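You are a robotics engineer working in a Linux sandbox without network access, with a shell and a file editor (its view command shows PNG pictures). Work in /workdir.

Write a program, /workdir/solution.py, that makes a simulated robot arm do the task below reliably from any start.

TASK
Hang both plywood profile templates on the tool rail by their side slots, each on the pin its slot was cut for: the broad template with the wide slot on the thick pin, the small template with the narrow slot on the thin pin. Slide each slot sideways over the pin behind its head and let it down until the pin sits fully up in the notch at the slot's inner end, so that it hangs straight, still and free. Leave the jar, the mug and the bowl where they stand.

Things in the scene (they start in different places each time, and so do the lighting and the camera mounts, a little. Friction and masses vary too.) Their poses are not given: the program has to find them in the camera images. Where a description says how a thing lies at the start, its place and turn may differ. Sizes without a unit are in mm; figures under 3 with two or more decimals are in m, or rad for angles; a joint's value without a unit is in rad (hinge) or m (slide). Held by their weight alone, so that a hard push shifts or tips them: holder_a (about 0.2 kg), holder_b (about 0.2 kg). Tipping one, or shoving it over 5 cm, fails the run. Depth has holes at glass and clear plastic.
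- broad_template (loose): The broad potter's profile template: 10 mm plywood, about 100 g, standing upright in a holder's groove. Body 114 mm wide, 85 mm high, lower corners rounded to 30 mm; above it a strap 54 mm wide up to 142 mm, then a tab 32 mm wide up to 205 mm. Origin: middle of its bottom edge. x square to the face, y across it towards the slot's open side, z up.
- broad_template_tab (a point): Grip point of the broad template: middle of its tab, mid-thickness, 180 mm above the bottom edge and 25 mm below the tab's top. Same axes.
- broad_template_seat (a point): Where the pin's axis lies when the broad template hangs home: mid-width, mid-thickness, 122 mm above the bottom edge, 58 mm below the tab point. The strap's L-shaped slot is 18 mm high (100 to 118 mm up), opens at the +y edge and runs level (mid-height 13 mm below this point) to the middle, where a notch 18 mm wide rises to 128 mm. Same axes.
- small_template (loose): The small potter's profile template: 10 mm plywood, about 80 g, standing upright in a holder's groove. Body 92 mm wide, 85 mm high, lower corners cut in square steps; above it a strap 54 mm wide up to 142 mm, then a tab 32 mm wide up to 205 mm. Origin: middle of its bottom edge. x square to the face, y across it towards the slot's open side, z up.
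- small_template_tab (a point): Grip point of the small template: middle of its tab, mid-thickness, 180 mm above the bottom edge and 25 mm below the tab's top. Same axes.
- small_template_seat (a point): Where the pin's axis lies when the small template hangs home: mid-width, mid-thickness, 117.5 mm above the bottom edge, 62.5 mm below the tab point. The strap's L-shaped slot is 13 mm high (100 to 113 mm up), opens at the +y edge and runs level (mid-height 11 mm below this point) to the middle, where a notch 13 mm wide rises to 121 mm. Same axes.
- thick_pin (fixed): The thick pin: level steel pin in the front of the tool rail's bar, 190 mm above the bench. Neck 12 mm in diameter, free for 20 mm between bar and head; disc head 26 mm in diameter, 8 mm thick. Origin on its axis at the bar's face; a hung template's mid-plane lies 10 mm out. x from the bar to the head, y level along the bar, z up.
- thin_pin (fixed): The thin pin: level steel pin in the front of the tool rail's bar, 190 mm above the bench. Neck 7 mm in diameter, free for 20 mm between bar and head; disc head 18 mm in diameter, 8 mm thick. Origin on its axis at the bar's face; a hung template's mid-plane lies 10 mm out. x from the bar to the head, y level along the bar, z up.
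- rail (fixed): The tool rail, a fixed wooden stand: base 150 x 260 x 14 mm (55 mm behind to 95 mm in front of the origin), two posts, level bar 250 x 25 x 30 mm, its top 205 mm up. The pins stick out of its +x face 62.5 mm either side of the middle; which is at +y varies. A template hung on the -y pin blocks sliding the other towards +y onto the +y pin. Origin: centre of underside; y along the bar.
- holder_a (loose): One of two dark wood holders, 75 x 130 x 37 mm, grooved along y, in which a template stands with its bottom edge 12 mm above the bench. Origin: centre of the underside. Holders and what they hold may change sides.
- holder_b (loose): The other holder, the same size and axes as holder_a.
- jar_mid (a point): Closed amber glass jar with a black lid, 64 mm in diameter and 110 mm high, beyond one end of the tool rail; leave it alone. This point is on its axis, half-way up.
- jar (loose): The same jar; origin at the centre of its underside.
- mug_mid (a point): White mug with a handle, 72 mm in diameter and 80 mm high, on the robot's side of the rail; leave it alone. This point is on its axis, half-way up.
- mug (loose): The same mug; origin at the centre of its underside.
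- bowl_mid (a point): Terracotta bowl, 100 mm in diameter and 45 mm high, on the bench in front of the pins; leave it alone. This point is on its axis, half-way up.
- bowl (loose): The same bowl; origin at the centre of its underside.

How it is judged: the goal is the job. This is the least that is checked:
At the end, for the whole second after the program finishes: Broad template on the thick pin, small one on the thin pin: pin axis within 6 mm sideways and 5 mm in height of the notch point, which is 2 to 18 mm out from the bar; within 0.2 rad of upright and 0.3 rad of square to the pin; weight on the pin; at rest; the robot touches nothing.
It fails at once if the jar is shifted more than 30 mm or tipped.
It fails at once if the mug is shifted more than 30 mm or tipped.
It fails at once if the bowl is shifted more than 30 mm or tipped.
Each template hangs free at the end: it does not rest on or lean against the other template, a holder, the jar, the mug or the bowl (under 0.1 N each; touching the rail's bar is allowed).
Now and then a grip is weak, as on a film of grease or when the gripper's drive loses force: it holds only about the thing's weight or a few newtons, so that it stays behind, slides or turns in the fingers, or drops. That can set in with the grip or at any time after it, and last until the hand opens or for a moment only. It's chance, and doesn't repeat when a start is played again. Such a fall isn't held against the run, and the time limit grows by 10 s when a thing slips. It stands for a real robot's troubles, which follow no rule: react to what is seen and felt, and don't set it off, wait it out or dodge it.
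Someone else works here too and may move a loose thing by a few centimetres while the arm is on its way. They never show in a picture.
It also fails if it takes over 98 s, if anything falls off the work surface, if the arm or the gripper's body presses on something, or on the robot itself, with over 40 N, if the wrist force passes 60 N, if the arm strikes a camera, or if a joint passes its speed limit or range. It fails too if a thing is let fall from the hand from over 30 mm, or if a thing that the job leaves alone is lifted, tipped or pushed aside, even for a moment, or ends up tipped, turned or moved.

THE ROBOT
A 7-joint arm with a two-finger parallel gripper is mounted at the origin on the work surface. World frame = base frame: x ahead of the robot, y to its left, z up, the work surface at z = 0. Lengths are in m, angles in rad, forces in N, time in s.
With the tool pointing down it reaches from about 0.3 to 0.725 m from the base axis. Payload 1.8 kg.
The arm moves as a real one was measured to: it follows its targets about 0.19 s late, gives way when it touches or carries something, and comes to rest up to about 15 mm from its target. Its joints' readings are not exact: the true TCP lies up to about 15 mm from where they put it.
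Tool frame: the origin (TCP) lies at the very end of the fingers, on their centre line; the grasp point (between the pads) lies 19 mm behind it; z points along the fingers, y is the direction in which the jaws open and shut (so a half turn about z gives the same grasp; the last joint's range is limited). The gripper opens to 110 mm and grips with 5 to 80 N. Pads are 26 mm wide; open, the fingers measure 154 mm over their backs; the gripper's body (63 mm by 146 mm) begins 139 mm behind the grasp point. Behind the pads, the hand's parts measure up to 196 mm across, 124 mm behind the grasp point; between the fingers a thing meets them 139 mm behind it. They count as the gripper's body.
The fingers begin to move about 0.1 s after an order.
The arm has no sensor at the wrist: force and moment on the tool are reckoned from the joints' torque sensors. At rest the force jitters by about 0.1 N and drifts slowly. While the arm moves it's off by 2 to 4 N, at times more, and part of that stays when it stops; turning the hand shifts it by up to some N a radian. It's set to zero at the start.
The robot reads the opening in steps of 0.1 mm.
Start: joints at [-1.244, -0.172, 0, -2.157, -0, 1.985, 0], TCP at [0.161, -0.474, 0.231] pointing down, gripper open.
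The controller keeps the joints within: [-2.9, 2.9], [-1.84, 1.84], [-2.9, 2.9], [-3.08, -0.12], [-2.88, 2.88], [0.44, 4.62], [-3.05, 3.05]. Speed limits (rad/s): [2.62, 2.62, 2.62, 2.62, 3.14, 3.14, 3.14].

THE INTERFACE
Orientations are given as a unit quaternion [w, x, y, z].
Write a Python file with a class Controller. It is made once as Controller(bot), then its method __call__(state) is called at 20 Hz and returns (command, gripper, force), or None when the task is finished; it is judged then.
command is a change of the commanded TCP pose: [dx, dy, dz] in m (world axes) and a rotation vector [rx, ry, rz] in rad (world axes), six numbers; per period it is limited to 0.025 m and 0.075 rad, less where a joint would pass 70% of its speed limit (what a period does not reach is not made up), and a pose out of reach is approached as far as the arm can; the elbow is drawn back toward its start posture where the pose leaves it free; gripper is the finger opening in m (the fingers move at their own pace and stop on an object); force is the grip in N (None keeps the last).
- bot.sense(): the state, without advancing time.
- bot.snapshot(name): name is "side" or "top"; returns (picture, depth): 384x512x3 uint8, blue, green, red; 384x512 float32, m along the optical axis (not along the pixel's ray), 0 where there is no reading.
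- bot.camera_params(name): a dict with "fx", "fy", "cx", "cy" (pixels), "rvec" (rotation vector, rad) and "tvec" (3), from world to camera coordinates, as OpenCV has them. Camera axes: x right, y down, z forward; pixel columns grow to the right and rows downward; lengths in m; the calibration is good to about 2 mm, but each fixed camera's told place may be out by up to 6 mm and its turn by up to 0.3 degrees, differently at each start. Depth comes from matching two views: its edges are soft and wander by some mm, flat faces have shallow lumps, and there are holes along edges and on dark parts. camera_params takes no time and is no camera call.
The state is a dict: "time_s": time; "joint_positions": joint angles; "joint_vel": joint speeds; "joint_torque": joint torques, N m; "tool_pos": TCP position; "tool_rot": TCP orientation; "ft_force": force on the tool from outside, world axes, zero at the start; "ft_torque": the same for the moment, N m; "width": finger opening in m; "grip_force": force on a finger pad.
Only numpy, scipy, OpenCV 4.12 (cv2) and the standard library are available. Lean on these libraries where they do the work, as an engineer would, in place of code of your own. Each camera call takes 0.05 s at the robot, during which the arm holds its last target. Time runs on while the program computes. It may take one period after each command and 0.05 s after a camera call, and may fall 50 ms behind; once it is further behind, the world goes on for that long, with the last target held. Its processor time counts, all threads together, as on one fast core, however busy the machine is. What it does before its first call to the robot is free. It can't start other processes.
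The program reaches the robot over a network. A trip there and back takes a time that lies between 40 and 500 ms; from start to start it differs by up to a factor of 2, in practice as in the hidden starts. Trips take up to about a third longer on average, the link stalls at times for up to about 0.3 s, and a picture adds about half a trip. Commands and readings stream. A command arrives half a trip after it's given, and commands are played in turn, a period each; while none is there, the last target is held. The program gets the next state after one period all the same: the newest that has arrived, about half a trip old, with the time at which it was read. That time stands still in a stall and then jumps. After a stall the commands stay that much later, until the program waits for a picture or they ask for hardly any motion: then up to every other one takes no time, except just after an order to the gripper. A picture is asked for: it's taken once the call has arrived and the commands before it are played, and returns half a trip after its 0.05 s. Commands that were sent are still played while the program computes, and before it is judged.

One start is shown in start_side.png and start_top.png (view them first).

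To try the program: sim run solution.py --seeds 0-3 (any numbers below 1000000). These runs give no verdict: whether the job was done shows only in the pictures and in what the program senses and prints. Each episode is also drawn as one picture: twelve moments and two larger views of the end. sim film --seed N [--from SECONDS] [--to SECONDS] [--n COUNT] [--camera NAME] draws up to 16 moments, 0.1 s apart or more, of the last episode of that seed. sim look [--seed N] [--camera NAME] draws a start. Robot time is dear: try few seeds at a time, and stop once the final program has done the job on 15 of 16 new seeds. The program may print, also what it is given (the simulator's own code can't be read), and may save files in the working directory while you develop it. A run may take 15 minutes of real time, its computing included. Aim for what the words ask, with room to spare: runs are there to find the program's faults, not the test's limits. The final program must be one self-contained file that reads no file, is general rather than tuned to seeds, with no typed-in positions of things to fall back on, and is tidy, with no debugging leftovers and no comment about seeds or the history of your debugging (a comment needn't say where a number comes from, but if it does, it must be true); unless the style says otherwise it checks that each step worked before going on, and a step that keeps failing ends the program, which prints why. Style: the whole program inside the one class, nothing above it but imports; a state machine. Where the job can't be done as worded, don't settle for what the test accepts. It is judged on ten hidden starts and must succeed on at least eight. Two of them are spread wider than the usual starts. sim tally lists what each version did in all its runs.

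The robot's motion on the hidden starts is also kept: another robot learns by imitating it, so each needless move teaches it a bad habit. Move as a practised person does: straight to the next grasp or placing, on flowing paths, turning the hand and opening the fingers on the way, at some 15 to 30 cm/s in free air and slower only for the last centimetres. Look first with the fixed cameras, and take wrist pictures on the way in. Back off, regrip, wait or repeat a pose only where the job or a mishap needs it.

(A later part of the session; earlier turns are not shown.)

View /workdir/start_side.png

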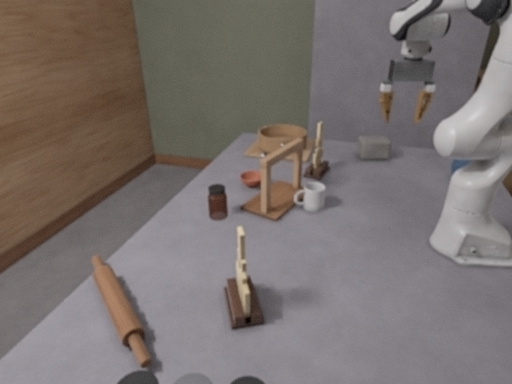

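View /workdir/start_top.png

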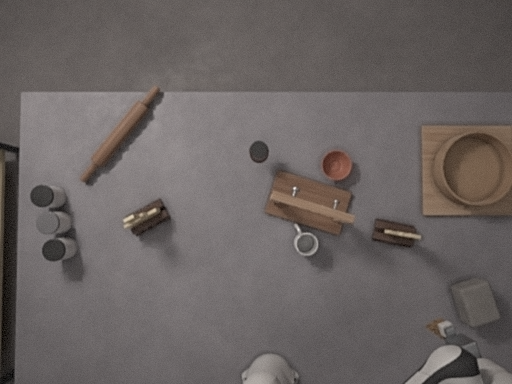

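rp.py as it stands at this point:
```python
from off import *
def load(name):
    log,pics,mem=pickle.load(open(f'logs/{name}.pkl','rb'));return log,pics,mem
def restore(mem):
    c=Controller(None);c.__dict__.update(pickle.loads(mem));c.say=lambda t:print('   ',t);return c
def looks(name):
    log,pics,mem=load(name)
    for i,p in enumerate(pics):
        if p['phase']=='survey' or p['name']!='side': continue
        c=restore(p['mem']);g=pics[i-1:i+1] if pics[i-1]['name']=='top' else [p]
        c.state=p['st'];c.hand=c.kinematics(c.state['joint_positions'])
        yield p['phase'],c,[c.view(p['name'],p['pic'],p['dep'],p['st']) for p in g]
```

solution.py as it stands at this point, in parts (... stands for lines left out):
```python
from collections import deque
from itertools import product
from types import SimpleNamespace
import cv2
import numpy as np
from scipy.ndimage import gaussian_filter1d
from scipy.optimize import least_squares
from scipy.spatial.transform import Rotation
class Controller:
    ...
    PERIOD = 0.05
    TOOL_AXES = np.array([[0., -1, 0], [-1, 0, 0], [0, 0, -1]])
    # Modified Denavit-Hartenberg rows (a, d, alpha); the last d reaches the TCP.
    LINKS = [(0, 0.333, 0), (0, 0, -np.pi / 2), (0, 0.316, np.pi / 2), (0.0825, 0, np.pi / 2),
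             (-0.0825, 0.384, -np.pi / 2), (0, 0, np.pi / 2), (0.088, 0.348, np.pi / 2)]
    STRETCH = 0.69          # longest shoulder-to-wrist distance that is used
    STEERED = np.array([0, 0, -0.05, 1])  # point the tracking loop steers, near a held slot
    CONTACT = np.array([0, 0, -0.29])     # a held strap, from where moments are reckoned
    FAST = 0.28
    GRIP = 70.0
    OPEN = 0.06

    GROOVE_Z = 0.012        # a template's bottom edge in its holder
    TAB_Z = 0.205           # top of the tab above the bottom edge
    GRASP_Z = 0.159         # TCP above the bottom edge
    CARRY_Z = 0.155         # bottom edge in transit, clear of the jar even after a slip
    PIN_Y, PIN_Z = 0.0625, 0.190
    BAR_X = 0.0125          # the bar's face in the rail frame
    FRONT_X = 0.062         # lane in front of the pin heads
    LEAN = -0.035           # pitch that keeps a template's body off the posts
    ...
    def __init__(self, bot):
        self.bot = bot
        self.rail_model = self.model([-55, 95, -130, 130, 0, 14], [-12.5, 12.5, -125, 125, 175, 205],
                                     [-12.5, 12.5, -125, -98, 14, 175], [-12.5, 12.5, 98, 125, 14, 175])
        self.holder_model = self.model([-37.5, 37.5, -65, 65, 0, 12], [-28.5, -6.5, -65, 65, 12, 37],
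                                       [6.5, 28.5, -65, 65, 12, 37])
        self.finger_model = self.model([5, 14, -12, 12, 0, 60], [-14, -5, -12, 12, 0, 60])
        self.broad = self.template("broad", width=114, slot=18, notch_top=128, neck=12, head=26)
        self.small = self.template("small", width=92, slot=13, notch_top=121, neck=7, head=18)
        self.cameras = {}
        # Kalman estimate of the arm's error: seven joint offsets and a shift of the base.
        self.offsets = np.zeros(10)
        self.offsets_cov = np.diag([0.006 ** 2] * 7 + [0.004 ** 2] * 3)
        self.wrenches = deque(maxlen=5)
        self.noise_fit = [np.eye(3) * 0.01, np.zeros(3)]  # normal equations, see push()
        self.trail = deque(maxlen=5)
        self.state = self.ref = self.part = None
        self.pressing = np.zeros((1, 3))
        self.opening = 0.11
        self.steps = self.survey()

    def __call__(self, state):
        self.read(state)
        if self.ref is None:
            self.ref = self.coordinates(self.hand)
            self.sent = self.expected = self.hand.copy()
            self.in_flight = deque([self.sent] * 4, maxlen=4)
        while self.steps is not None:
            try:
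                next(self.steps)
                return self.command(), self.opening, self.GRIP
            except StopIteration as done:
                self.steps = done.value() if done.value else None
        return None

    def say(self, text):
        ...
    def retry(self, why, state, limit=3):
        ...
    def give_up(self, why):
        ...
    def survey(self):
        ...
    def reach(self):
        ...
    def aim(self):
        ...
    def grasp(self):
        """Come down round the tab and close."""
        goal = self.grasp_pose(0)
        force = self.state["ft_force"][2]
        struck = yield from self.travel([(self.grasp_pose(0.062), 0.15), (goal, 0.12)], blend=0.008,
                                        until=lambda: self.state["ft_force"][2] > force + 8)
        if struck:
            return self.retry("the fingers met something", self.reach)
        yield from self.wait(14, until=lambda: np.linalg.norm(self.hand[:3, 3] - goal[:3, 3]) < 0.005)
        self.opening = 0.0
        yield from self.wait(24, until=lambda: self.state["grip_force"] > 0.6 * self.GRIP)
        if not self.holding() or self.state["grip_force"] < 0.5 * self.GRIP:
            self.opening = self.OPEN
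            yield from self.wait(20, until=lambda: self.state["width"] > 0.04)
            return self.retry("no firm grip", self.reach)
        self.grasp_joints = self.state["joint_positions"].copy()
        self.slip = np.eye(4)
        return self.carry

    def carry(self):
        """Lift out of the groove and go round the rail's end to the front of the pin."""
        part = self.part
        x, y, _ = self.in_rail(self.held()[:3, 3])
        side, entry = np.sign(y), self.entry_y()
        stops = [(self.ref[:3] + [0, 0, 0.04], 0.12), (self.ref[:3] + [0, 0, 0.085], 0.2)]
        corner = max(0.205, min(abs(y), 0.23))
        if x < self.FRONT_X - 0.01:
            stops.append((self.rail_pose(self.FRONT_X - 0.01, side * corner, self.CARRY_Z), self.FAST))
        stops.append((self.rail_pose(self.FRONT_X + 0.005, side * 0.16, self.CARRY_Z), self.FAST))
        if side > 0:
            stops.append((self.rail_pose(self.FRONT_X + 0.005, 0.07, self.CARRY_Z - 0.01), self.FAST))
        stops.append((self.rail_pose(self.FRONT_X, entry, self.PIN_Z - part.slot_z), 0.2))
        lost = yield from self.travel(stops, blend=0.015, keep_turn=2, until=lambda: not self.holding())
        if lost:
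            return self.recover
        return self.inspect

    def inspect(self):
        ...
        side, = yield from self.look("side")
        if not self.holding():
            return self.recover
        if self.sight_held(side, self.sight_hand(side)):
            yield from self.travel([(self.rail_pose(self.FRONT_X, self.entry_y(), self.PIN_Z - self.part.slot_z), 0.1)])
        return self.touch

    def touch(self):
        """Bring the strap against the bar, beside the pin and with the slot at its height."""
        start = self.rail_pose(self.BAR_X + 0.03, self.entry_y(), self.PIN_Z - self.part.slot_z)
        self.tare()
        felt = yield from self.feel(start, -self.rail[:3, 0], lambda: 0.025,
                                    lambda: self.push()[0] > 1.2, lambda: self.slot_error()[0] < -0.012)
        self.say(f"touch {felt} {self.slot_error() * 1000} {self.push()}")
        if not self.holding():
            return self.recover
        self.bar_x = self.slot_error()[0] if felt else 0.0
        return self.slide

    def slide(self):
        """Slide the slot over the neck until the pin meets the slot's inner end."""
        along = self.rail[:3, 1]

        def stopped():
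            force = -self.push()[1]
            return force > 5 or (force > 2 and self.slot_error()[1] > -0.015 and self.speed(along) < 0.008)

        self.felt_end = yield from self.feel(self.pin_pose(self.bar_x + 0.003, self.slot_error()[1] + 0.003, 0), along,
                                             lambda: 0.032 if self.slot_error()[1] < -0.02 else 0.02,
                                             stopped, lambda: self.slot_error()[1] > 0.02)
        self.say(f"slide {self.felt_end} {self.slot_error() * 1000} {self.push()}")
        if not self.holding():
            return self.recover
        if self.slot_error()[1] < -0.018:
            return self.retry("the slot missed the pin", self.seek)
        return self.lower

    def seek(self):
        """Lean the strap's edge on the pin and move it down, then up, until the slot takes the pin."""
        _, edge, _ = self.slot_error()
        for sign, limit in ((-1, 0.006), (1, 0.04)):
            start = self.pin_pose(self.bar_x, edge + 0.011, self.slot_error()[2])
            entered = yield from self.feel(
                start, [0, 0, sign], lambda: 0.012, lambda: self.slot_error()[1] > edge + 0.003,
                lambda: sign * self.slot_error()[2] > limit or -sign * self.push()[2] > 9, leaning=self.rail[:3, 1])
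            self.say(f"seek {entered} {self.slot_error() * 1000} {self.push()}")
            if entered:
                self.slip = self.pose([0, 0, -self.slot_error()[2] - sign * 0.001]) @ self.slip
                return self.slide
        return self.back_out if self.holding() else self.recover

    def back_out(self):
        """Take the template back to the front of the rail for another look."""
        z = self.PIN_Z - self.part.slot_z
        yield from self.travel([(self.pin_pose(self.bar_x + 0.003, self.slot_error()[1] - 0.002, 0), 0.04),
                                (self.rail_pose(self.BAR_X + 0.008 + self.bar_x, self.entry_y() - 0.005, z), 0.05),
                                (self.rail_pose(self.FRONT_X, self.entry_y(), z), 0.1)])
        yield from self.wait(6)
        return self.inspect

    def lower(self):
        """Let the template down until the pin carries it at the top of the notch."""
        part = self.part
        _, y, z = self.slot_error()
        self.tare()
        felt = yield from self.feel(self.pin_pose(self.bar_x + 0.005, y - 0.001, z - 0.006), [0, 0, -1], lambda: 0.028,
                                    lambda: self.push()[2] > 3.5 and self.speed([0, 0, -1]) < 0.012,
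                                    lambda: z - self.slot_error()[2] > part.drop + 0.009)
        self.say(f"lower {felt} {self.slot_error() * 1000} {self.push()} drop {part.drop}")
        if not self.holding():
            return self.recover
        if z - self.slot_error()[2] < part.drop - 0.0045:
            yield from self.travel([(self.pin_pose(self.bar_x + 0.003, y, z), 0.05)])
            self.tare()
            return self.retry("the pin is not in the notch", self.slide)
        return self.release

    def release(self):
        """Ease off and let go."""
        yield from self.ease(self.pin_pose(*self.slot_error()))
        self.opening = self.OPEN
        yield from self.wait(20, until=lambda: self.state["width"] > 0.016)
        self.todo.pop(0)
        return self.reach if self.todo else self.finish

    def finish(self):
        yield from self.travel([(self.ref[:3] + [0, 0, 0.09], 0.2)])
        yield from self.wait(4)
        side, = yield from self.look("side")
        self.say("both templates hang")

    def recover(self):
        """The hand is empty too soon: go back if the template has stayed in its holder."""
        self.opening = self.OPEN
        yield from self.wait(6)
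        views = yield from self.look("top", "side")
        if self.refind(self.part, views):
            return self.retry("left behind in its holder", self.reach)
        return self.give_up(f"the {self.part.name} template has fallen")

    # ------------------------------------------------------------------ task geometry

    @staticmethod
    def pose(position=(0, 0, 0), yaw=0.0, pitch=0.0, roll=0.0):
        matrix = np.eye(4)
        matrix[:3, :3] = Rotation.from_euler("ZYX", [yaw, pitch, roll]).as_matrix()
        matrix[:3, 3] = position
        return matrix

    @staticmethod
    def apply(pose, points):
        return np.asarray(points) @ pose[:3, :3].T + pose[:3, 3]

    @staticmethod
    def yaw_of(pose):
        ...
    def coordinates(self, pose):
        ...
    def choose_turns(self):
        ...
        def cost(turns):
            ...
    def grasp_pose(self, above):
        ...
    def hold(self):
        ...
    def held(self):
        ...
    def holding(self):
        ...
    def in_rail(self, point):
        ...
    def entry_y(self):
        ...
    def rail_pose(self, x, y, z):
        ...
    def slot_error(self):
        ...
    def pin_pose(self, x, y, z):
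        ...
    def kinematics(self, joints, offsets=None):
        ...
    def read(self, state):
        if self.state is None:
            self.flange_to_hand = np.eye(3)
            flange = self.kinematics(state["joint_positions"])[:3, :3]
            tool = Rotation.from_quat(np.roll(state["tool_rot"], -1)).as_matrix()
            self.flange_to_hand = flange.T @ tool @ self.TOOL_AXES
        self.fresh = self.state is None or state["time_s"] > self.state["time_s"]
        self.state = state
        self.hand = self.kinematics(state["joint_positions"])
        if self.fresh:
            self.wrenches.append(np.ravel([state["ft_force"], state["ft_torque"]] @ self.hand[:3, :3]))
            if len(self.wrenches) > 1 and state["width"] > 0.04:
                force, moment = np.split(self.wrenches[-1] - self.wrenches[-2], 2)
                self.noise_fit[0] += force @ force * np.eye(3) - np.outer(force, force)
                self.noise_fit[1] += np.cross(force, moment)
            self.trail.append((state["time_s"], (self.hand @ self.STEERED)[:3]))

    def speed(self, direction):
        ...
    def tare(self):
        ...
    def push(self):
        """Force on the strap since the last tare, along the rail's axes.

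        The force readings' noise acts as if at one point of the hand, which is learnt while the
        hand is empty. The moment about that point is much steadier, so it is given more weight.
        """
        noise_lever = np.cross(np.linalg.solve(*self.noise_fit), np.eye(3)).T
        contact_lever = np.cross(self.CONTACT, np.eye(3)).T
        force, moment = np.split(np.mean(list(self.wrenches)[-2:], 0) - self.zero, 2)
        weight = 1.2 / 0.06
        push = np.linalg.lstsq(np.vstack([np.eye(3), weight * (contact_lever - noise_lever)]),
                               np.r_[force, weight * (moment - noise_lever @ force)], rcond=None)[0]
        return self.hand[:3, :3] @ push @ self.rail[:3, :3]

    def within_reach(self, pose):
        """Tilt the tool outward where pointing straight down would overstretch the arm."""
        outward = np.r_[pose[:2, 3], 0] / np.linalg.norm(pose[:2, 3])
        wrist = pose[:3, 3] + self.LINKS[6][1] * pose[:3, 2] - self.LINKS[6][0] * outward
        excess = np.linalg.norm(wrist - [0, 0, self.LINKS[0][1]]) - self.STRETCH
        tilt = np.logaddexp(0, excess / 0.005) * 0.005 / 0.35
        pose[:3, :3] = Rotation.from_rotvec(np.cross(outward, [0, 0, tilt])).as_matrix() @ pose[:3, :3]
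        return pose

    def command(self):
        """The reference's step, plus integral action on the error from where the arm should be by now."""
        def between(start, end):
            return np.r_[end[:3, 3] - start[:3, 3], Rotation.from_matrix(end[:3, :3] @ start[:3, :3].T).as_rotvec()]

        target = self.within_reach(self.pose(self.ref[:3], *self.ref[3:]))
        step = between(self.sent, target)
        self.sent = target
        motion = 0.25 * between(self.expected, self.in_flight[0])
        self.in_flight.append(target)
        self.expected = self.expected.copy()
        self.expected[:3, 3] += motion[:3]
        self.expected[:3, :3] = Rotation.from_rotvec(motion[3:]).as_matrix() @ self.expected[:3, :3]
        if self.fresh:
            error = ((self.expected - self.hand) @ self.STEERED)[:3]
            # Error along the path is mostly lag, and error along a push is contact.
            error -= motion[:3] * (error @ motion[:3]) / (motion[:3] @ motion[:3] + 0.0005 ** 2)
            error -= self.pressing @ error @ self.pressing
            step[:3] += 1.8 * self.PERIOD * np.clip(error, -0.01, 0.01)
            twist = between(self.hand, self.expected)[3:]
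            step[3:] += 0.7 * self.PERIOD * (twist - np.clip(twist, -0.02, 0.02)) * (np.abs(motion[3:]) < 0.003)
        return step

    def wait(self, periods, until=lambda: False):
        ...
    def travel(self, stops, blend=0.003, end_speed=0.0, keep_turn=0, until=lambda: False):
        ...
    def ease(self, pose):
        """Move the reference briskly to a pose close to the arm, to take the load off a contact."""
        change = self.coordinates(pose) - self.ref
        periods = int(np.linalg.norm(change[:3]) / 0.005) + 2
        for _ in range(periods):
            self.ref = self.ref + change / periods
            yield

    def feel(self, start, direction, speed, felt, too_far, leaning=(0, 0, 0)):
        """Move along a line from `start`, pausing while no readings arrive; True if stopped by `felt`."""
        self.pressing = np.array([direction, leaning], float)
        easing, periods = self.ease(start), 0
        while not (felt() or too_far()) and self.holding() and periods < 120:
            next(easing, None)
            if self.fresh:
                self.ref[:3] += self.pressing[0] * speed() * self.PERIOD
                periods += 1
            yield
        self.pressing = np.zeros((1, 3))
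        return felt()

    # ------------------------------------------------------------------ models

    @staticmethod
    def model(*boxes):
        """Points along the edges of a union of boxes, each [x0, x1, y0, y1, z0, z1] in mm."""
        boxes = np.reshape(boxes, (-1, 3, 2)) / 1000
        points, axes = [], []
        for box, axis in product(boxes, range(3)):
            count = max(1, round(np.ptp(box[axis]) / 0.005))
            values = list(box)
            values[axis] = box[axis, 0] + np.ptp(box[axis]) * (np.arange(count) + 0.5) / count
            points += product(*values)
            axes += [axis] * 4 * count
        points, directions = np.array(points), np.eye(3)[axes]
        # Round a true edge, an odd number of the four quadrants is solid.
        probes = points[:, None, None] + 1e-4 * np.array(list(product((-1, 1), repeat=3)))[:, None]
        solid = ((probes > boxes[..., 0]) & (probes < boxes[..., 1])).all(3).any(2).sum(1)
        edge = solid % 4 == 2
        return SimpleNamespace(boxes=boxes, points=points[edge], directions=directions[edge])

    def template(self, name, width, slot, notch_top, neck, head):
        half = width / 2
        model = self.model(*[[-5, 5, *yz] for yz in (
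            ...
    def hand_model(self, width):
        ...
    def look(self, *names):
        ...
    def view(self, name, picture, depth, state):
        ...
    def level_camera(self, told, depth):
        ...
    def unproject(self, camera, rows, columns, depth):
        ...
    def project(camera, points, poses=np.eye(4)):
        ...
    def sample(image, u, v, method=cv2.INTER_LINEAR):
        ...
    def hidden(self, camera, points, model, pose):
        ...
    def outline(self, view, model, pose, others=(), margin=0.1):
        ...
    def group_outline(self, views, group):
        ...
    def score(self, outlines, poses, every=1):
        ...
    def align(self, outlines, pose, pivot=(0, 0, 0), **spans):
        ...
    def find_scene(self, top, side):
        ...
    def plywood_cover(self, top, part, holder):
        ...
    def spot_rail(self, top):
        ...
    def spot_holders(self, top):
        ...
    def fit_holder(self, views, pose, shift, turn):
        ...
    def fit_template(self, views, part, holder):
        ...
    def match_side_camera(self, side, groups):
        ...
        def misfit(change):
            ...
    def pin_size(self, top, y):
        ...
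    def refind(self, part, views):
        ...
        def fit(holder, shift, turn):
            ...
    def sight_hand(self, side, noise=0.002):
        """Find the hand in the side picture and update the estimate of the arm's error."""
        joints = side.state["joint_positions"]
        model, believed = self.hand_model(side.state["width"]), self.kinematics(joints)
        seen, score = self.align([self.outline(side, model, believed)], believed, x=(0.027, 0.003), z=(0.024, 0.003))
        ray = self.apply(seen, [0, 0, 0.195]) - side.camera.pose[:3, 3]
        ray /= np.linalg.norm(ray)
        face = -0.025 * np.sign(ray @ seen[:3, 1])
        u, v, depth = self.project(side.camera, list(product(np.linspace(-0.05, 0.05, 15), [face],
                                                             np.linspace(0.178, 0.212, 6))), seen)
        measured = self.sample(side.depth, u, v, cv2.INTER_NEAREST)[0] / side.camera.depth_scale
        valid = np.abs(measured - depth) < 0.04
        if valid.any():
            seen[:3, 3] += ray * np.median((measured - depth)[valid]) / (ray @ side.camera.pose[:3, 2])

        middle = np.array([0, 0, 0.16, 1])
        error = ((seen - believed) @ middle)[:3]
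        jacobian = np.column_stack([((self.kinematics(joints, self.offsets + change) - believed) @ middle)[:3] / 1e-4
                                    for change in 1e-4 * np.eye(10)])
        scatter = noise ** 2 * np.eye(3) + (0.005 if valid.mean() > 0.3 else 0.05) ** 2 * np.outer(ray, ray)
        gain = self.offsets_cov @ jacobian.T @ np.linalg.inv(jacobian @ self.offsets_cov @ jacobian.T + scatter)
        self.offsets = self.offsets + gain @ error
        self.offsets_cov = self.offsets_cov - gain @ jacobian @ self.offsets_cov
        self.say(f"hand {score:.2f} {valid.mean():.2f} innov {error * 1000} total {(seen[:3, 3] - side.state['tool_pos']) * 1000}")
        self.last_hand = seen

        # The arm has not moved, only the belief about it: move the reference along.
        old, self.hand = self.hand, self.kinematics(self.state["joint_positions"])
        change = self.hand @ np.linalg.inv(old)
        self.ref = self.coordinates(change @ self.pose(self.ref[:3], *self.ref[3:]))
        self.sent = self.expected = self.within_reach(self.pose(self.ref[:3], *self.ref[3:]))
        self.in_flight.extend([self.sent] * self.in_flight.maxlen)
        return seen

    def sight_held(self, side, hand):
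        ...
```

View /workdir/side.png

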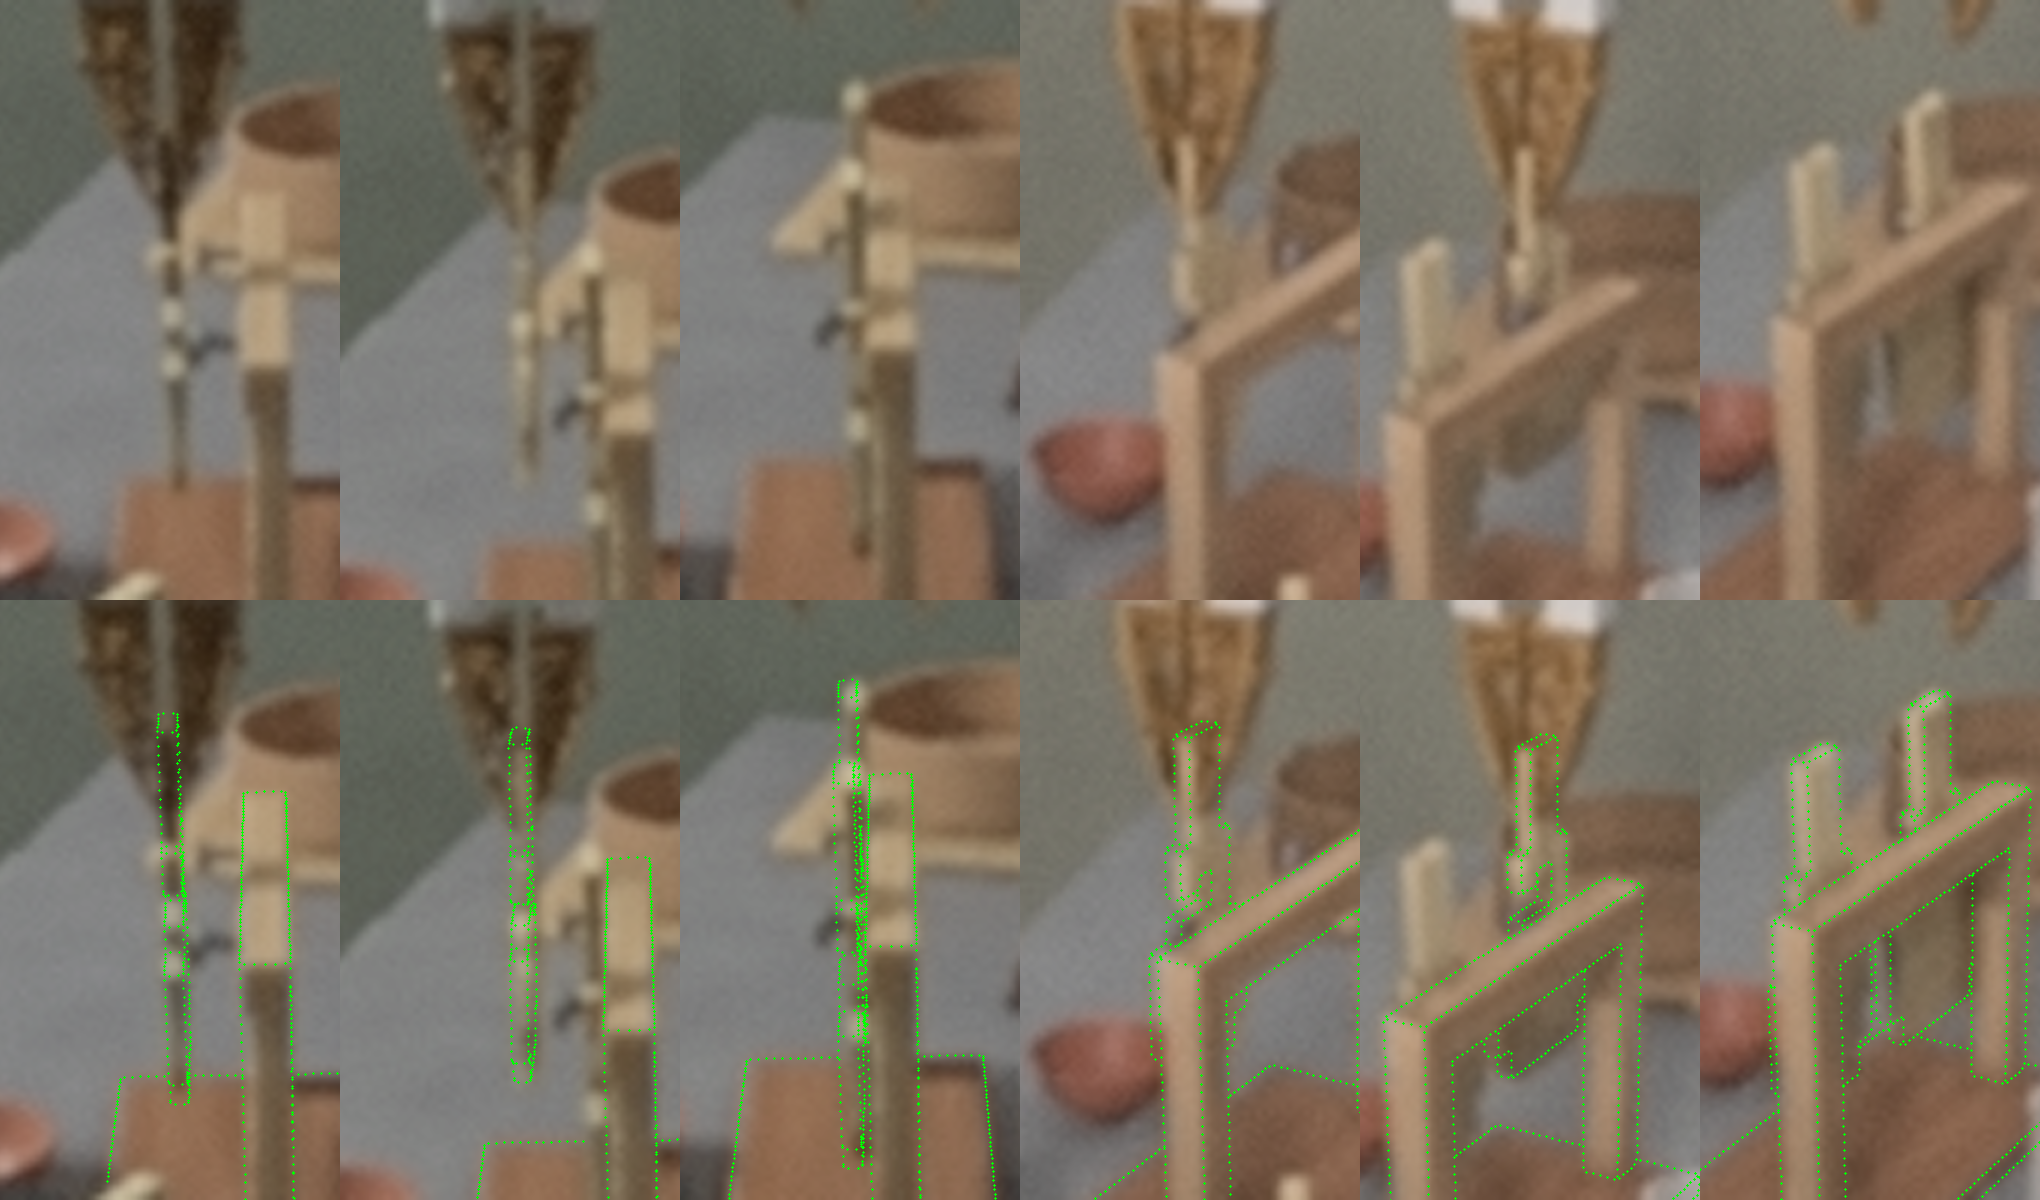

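```bash
cd /workdir; cat > t.py <<'E'
from rp import *
import warnings;warnings.simplefilter('ignore')
np.set_printoptions(precision=1,floatmode='fixed',sign=' ')
for n in sys.argv[1:]:
  for ph,c,V in looks(n):
    if ph not in('aim','inspect'): continue
    c.say=lambda t:None
    v=V[-1];h=c.sight_hand(v);raw=c.kinematics(v.state['joint_positions'],np.zeros(10));p=raw.copy();p[:3,3]=c.apply(h,[0,0,.17])-raw[:3,2]*.17
    q,s=c.align([c.outline(v,c.hand_model(v.state['width']),p)],p,(0,0,.17),x=(.003,.001),z=(.003,.001),pitch=(.05,.01))
    tilt=(q[:3,2]-raw[:3,2]);sp=np.linalg.norm(c.kinematics(v.state['joint_positions']+v.state['joint_vel']*.01)[:3,3]-c.hand[:3,3])*100
    print(n,ph[:3],raw[:2,3]*1e3,'tilt',tilt[:2]*1e3,'kal',(c.hand[:3,2]-raw[:3,2])[:2]*1e3,'shift',(p-raw)[:3,3]*1e3,'v %.0f'%(sp*1e3),c.offsets[:7]*1e3,v.state['joint_torque'][[1,3,5]])
E
python3 t.py 996669173 994994443 109064428 991857777 355011611 259811050
```

```text
996669173 aim [ 540.5 -325.8] tilt [13.7 -3.9] kal [ 9.4 -7.2] shift [ -3.5   4.4 -10.0] v 5 [ 0.6  4.7  0.4 -5.3  0.2 -1.9 -0.0] [-38.9  27.3   2.5]
996669173 ins [645.8 -26.3] tilt [ 10.4   3.1] kal [12.1 -1.6] shift [-3.8  3.3 -9.5] v 28 [ 1.1  4.7  0.8 -5.4  0.3 -2.0  0.0] [-43.7  25.1   3.3]
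996669173 aim [ 549.1  338.9] tilt [ 33.7 -12.1] kal [ 12.3   5.2] shift [-9.0 -0.4 -7.9] v 1 [ 3.6  3.4  3.2 -6.6  0.9 -3.3 -0.0] [-42.2  27.2   2.9]
996669173 ins [ 691.9 -126.8] tilt [-7.9 -2.0] kal [13.2 -4.4] shift [-8.7  2.7 -9.1] v 41 [ 2.8  3.1  3.0 -7.0  0.7 -3.7 -0.0] [-48.7  27.3   2.3]
994994443 aim [ 513.6  355.3] tilt [ 15.7   9.2] kal [ 13.8   4.8] shift [ -6.1  -1.2 -14.0] v 5 [ 3.4  5.8  2.2 -7.1  1.0 -2.2 -0.0] [-36.4  27.7   2.3]
994994443 ins [ 584.0   27.1] tilt [ 23.1   0.7] kal [ 13.8   0.1] shift [ -2.2   1.1 -11.7] v 11 [ 3.9  5.7  2.4 -6.5  1.1 -1.7 -0.0] [-40.1  26.8   3.6]
994994443 aim [ 478.1 -279.0] tilt [-6.7 -4.1] kal [10.7 -5.5] shift [-1.4  2.9 -7.0] v 4 [ 4.3  5.3  2.0 -5.5  1.1 -1.4 -0.0] [-32.9  28.3   3.4]
994994443 ins [ 597.1 -103.7] tilt [ 43.8   2.6] kal [10.0 -3.8] shift [-0.1  1.5 -7.8] v 22 [ 4.7  4.3  2.0 -5.1  1.4 -0.9 -0.0] [-42.0  26.5   3.6]
109064428 aim [ 400.0 -382.7] tilt [ 33.0 -26.8] kal [ 8.2 -9.5] shift [ -3.6   4.4 -10.8] v 5 [ 0.0  4.8  0.0 -6.0  0.0 -1.9 -0.0] [-31.0  26.9   3.4]
109064428 ins [ 683.8 -115.7] tilt [13.4 -3.2] kal [10.8 -2.2] shift [-1.4  4.0 -9.2] v 26 [ 0.1  4.3 -0.2 -5.5 -0.1 -1.2 -0.0] [-50.0  25.4   3.1]
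109064428 aim [ 519.3  246.3] tilt [ 9.9  2.8] kal [ 10.8   3.6] shift [ -6.6   3.7 -14.0] v 1 [ 2.4  4.3  2.5 -6.3  0.6 -0.8 -0.0] [-36.4  24.9   3.2]
109064428 ins [ 649.9 -226.7] tilt [-13.6   3.7] kal [ 9.5 -4.5] shift [ -2.8   1.8 -10.0] v 18 [ 2.2  3.6  2.1 -6.3  0.6 -0.6 -0.0] [-48.5  24.2   3.0]
991857777 aim [ 521.7  260.8] tilt [ 33.3   1.6] kal [ 11.0   3.0] shift [-5.1  0.3 -9.6] v 5 [ 2.8  3.8  2.7 -5.5  0.7 -2.1 -0.0] [-32.5  26.6   2.1]
991857777 ins [688.8 -40.5] tilt [-6.1  0.9] kal [12.2 -3.4] shift [  4.2   0.8 -12.6] v 29 [ 4.6  6.0  4.2 -5.4  1.1 -1.0  0.0] [-49.7  24.8   2.3]
991857777 aim [ 547.8 -336.3] tilt [-0.9 -0.2] kal [11.4 -7.6] shift [ -0.5   0.8 -13.5] v 8 [ 2.7  6.8  2.8 -5.8  0.6 -1.0  0.0] [-41.3  24.7   1.5]
991857777 ins [ 681.1 -165.8] tilt [37.7 -4.5] kal [10.7 -5.2] shift [ 2.6  0.7 -8.4] v 33 [ 2.8  5.4  3.2 -5.7  0.8 -0.5  0.0] [-50.0  23.8   1.8]
355011611 aim [ 596.3  281.0] tilt [33.8 -5.0] kal [ 8.4  1.7] shift [-9.5 10.3 -5.5] v 5 [ 3.2  2.5  2.4 -4.4  0.7 -1.7  0.0] [-41.9  28.6   4.0]
355011611 ins [ 707.0   12.6] tilt [ 4.3 -0.4] kal [10.4 -3.0] shift [ -3.3  11.6 -10.3] v 36 [ 4.8  4.9  4.5 -4.3  1.2 -1.3  0.0] [-52.5  27.4   4.9]
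355011611 aim [ 562.0 -276.6] tilt [-18.6 -14.9] kal [ 9.0 -4.7] shift [-6.1 10.3 -5.9] v 1 [ 3.7  4.5  2.6 -4.6  0.8 -1.3  0.0] [-39.3  25.4   4.1]
355011611 ins [ 702.3 -118.8] tilt [11.7 -0.8] kal [ 9.2 -3.8] shift [-6.4 11.1 -5.4] v 21 [ 3.7  3.7  2.6 -4.5  0.9 -1.4  0.0] [-54.5  26.6   3.3]
259811050 aim [ 471.0  329.1] tilt [ 32.3   7.5] kal [ 10.0   4.8] shift [-13.5   0.3  -6.1] v 6 [ 4.7  1.0  4.7 -6.2  1.2 -3.6 -0.0] [-31.0  27.1   3.1]
259811050 ins [ 681.6   20.1] tilt [ 6.8 -1.3] kal [13.1 -3.5] shift [ -4.5   5.0 -10.2] v 32 [ 6.4  3.8  6.2 -6.1  1.6 -3.0  0.0] [-49.1  27.5   4.7]
259811050 aim [ 546.8 -295.6] tilt [ 7.3  2.6] kal [11.0 -7.5] shift [-6.3  2.6 -8.6] v 3 [ 4.7  3.9  4.6 -6.4  1.1 -2.9 -0.0] [-39.8  25.6   3.8]
259811050 ins [ 663.8 -119.1] tilt [-20.6   3.2] kal [12.2 -5.3] shift [-7.1  4.3 -7.2] v 5 [ 4.5  3.5  4.5 -6.3  1.1 -2.9 -0.0] [-46.8  26.0   3.9]
```

```bash
cd /workdir; python3 - <<'E'
s=open('solution.py').read()
a=s.index("    def touch(self)");b=s.index("    def finish(self)")
s=s[:a]+'''    def touch(self):
        """Bring the strap against the bar, beside the pin and with the slot at its height."""
        inward = -self.rail[:3, 0]

        def on_bar():
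            force = self.push()[0]
            return force > 4.5 or (force > self.least_push() and self.slot_error()[0] < 0.016
                                   and self.speed(inward) < 0.019)

        self.tare()
        felt = yield from self.feel(self.rail_pose(self.BAR_X + 0.038, self.entry_y(), self.PIN_Z - self.part.slot_z),
                                    inward, lambda: 0.025, on_bar, lambda: self.slot_error()[0] < -0.008)
        self.say(f"touch {felt} {self.slot_error() * 1000} {self.push()} least {self.least_push():.1f} weak {self.weak}")
        if not self.holding():
            return self.recover
        self.bar_x = self.slot_error()[0]
        if self.bar_x > 0.016:
            self.back_off(inward, 0.025, 0.004)
            return self.retry("stopped short of the bar", self.back_out)
        if not felt:
            self.bar_x = 0.003
        self.back_off(inward, 0.025, self.bar_x + 0.004 - self.slot_error()[0])
        return self.slide

    def slide(self):
        """Slide the slot over the neck until the pin meets the slot's inner end."""
        along = self.rail[:3, 1]

        def stopped():
            force, y = -self.push()[1], self.slot_error()[1]
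            if self.weak:  # The template turns in the fingers instead of stopping the arm.
                return force > (self.least_push() if y > 0.002 else 2.5)
            return force > 5 or (force > 2 and y > -0.015 and self.speed(along) < 0.008)

        felt = yield from self.feel(self.pin_pose(self.bar_x + 0.004, self.slot_error()[1], 0), along,
                                    lambda: 0.032 if self.slot_error()[1] < -0.02 else 0.02,
                                    stopped, lambda: self.slot_error()[1] > 0.014)
        self.say(f"slide {felt} {self.slot_error() * 1000} {self.push()} weak {self.weak}")
        if not self.holding():
            return self.recover
        if self.slot_error()[1] < -0.018:
            return self.retry("the slot missed the pin", self.back_out if self.weak else self.seek)
        self.back_off(along, 0.02, 0.001)
        return self.lower

    def seek(self):
        """Lean the strap's edge on the pin and move it down, then up, until the slot takes the pin."""
        along, edge = self.rail[:3, 1], self.slot_error()[1]
        self.unloading -= 0.008 * along
        for sign, limit in ((-1, 0.005), (1, 0.04)):
            start = self.pin_pose(self.bar_x, edge, self.slot_error()[2])
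            self.rebase(along)
            entered = yield from self.feel(
                start, [0, 0, sign], lambda: 0.012, lambda: self.slot_error()[1] > edge + 0.004,
                lambda: sign * self.slot_error()[2] > limit or -sign * self.push()[2] > 9, leaning=along)
            self.say(f"seek {entered} {self.slot_error() * 1000} {self.push()}")
            if entered:
                self.slip = self.pose([0, 0, -self.slot_error()[2]]) @ self.slip
                self.rebase(along)
                return self.slide
        self.back_off(along, 0, 0.002)
        return self.back_out if self.holding() else self.recover

    def back_out(self):
        """Take the template back to the front of the rail for another look."""
        x, _, z = self.slot_error()
        level = self.PIN_Z - self.part.slot_z
        yield from self.travel([(self.rail_pose(self.BAR_X + 0.008 + x, self.entry_y() - 0.005, level + z), 0.05),
                                (self.rail_pose(self.FRONT_X, self.entry_y(), level), 0.08)])
        return self.inspect

    def lower(self):
        """Let the template down until the pin carries it at the top of the notch."""
        part, down = self.part, np.array([0., 0, -1])
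        _, y, z = self.slot_error()

        def deep_enough():
            return z - self.slot_error()[2] > part.drop - 0.0042

        self.tare()
        felt = yield from self.feel(self.pin_pose(self.bar_x + 0.005, y - 0.001, z - 0.006), down, lambda: 0.028,
                                    lambda: self.push()[2] > (3.5 if deep_enough() else 9) and self.speed(down) < 0.012,
                                    lambda: z - self.slot_error()[2] > part.drop + 0.008)
        self.say(f"lower {felt} {self.slot_error() * 1000} {self.push()} drop {part.drop}")
        if not self.holding():
            return self.recover
        self.back_off(down, 0.028, 0)
        if deep_enough():
            return self.release
        yield from self.wait(12, until=lambda: self.push()[2] < 1.5)
        self.tare()
        return self.retry("the pin is not in the notch", self.slide)

    def release(self):
        """Ease off and let go."""
        yield from self.wait(3)
        self.opening = self.OPEN
        yield from self.wait(20, until=lambda: self.state["width"] > 0.016)
        self.todo.pop(0)
        return self.reach if self.todo else self.finish

'''+s[b:]
a=s.index("    def ease(");b=s.index("    # ------------------------------------------------------------------ models")
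s=s[:a]+'''    def feel(self, start, direction, speed, felt, too_far, leaning=(0, 0, 0)):
        """Move along a line from `start`, pausing while no readings arrive; True if stopped by `felt`."""
        self.pressing = np.array([direction, leaning], float)
        offset, periods = self.coordinates(start) - self.ref, 0
        while not (felt() or too_far()) and self.holding() and periods < 140:
            if self.fresh:
                share = min(0.4, 0.003 / (np.linalg.norm(offset[:3]) + 1e-9))
                self.ref = self.ref + share * offset + np.r_[self.pressing[0] * speed() * self.PERIOD, 0, 0, 0]
                offset *= 1 - share
                periods += 1
            yield
        self.pressing = np.zeros((1, 3))
        return felt()

    def rebase(self, direction, gap=0.0):
        """Without moving the arm, take the reference along this direction to be `gap` short of the hand."""
        ahead = ((self.pose(self.ref[:3], *self.ref[3:]) - self.hand) @ self.STEERED)[:3] @ direction
        self.ref[:3] -= (ahead + gap) * direction
        self.restart_tracking()

    def back_off(self, direction, speed, gap):
        """Take back what was commanded into a contact met at this speed, and stand `gap` off it."""
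        force = max(0, -self.rail[:3, :3] @ self.push() @ direction)
        self.unloading -= direction * (speed * self.LAG + force / self.STIFFNESS + gap + self.STICTION * min(1, gap / 0.004))
        self.rebase(direction, gap)

    def restart_tracking(self):
        self.sent = self.expected = self.within_reach(self.pose(self.ref[:3], *self.ref[3:]))
        self.in_flight = deque([self.sent] * 5, maxlen=5)

'''+s[b:]
s=s.replace('''            self.sent = self.expected = self.hand.copy()
            self.in_flight = deque([self.sent] * 4, maxlen=4)
''','''            self.restart_tracking()
''').replace('''        self.sent = self.expected = self.within_reach(self.pose(self.ref[:3], *self.ref[3:]))
        self.in_flight.extend([self.sent] * self.in_flight.maxlen)
''','''        self.restart_tracking()
''')
s=s.replace("    FAST = 0.28\n","    LAG = 0.4               # from a command to its reading\n    STIFFNESS = 450.0\n    STICTION = 0.007        # command travel lost when the arm reverses\n    FAST = 0.28\n")
s=s.replace("        self.opening = 0.11\n","        self.unloading = np.zeros(3)\n        self.weak = False\n        self.opening = 0.11\n")
s=s.replace("        self.sent = target\n","""        self.sent = target
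        relief = self.unloading * min(1, 0.007 / (np.linalg.norm(self.unloading) + 1e-9))
        self.unloading -= relief
        step[:3] += relief
""")
s=s.replace("step[:3] += 1.8 * self.PERIOD * np.clip(error, -0.01, 0.01)","""gain = 1.8 / (1 + (np.linalg.norm(motion[:3]) / self.PERIOD / 0.12) ** 2)
            step[:3] += gain * self.PERIOD * np.clip(error, -0.01, 0.01)""")
s=s.replace('''        self.slip = np.eye(4)
''','''        self.slip, self.weak = np.eye(4), False
''').replace('''        if self.fresh:
            self.wrenches''','''        if self.holding() and state["grip_force"] < 0.85 * self.GRIP:
            self.weak = True
        if self.fresh:
            self.wrenches''').replace('state["grip_force"] > 0.6 * self.GRIP','state["grip_force"] > 0.9 * self.GRIP').replace('self.state["grip_force"] < 0.5 * self.GRIP','self.state["grip_force"] < 0.9 * self.GRIP')
s=s.replace('''    def within_reach(''','''    def least_push(self):
        """The smallest level push that stands out from the noise."""
        lever = abs(self.CONTACT[2] - np.linalg.solve(*self.noise_fit)[2])
        return max(1.0, 1.8 / np.hypot(1 / self.FORCE_NOISE, lever / self.MOMENT_NOISE))

    def within_reach(''').replace("weight = 1.2 / 0.06","weight = self.FORCE_NOISE / self.MOMENT_NOISE").replace("    FAST = 0.28\n","    FORCE_NOISE, MOMENT_NOISE = 1.2, 0.06\n    FAST = 0.28\n")
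s=s.replace('''        stops.append((self.rail_pose(self.FRONT_X, entry, self.PIN_Z - part.slot_z), 0.2))
''','''        front = self.rail_pose(self.FRONT_X, entry, self.PIN_Z - part.slot_z)
        back = stops[-1][0][:3, 3] - front[:3, 3]
        stops += [(front[:3, 3] + 0.022 * back / np.linalg.norm(back), 0.22), (front, 0.07)]
''')
open('solution.py','w').write(s)
E
cat > sl.py <<'E'
from rp import *
import warnings;warnings.simplefilter('ignore')
np.set_printoptions(precision=1,floatmode='fixed',sign=' ')
for n in sys.argv[1:]:
  for ph,c,V in looks(n):
    if ph!='inspect': continue
    c.say=lambda t:None
    v=V[-1];hand=c.sight_hand(v);hold=c.hold();o=[]
    for s in(0,.005,.012,.025):
        pose=hand@c.pose([0,0,s])@hold
        lines=[c.outline(v,c.part.model,pose,[(c.rail_model,c.rail),(c.finger_model,hand)],.2)]
        pinch=np.linalg.inv(hold)[:3,3]+[0,0,.019]
        zs=np.arange(-.04,.0061,.001);xs=np.arange(-.004,.0041,.001)
        P=np.array([[pose@c.pose([x,0,z]) for x in xs] for z in zs]).reshape(-1,4,4)
        S=c.score(lines,P).reshape(len(zs),-1).max(1)
        i=S.argmax();o.append('%5.1f (%.3f)'%((zs[i]+s)*1e3,S[i]-S[40]))
    print(n,'yaw %5.2f'%c.yaw_of(c.rail),*o,'%.2f'%S[i])
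E
python3 sl.py 996669173 994994443 109064428 991857777 355011611 259811050
```

```text
996669173 yaw  0.27   3.0 (0.001)   3.0 (0.005)  18.0 (0.004)  31.0 (0.007) 0.50
996669173 yaw  0.27  -3.0 (0.009)  -3.0 (0.012)  -3.0 (0.002)  -3.0 (0.013) 0.42
994994443 yaw  0.05   2.0 (0.003)   1.0 (0.012)   2.0 (0.039)   2.0 (0.062) 0.49
994994443 yaw  0.05 -12.0 (0.010) -11.0 (0.018) -11.0 (0.014) -13.0 (0.030) 0.47
109064428 yaw -0.25   0.0 (0.000)   1.0 (0.017)   1.0 (0.051)   1.0 (0.072) 0.42
109064428 yaw -0.25  -5.0 (0.008)   0.0 (0.039)  -6.0 (0.048)  -6.0 (0.070) 0.40
991857777 yaw -0.13   1.0 (0.002)   4.0 (0.002)   5.0 (0.039)   5.0 (0.088) 0.50
991857777 yaw -0.13   0.0 (0.000)   0.0 (0.009)   0.0 (0.023)   0.0 (0.033) 0.41
355011611 yaw -0.08   3.0 (0.008)   3.0 (0.004)   3.0 (0.034)   3.0 (0.089) 0.38
355011611 yaw -0.08   3.0 (0.002)   3.0 (0.004)   3.0 (0.042)   3.0 (0.039) 0.35
259811050 yaw -0.16   5.0 (0.015)   5.0 (0.000)   5.0 (0.029)   5.0 (0.064) 0.46
259811050 yaw -0.16  -1.0 (0.000)   0.0 (0.004)   5.0 (0.041)   6.0 (0.077) 0.40
```

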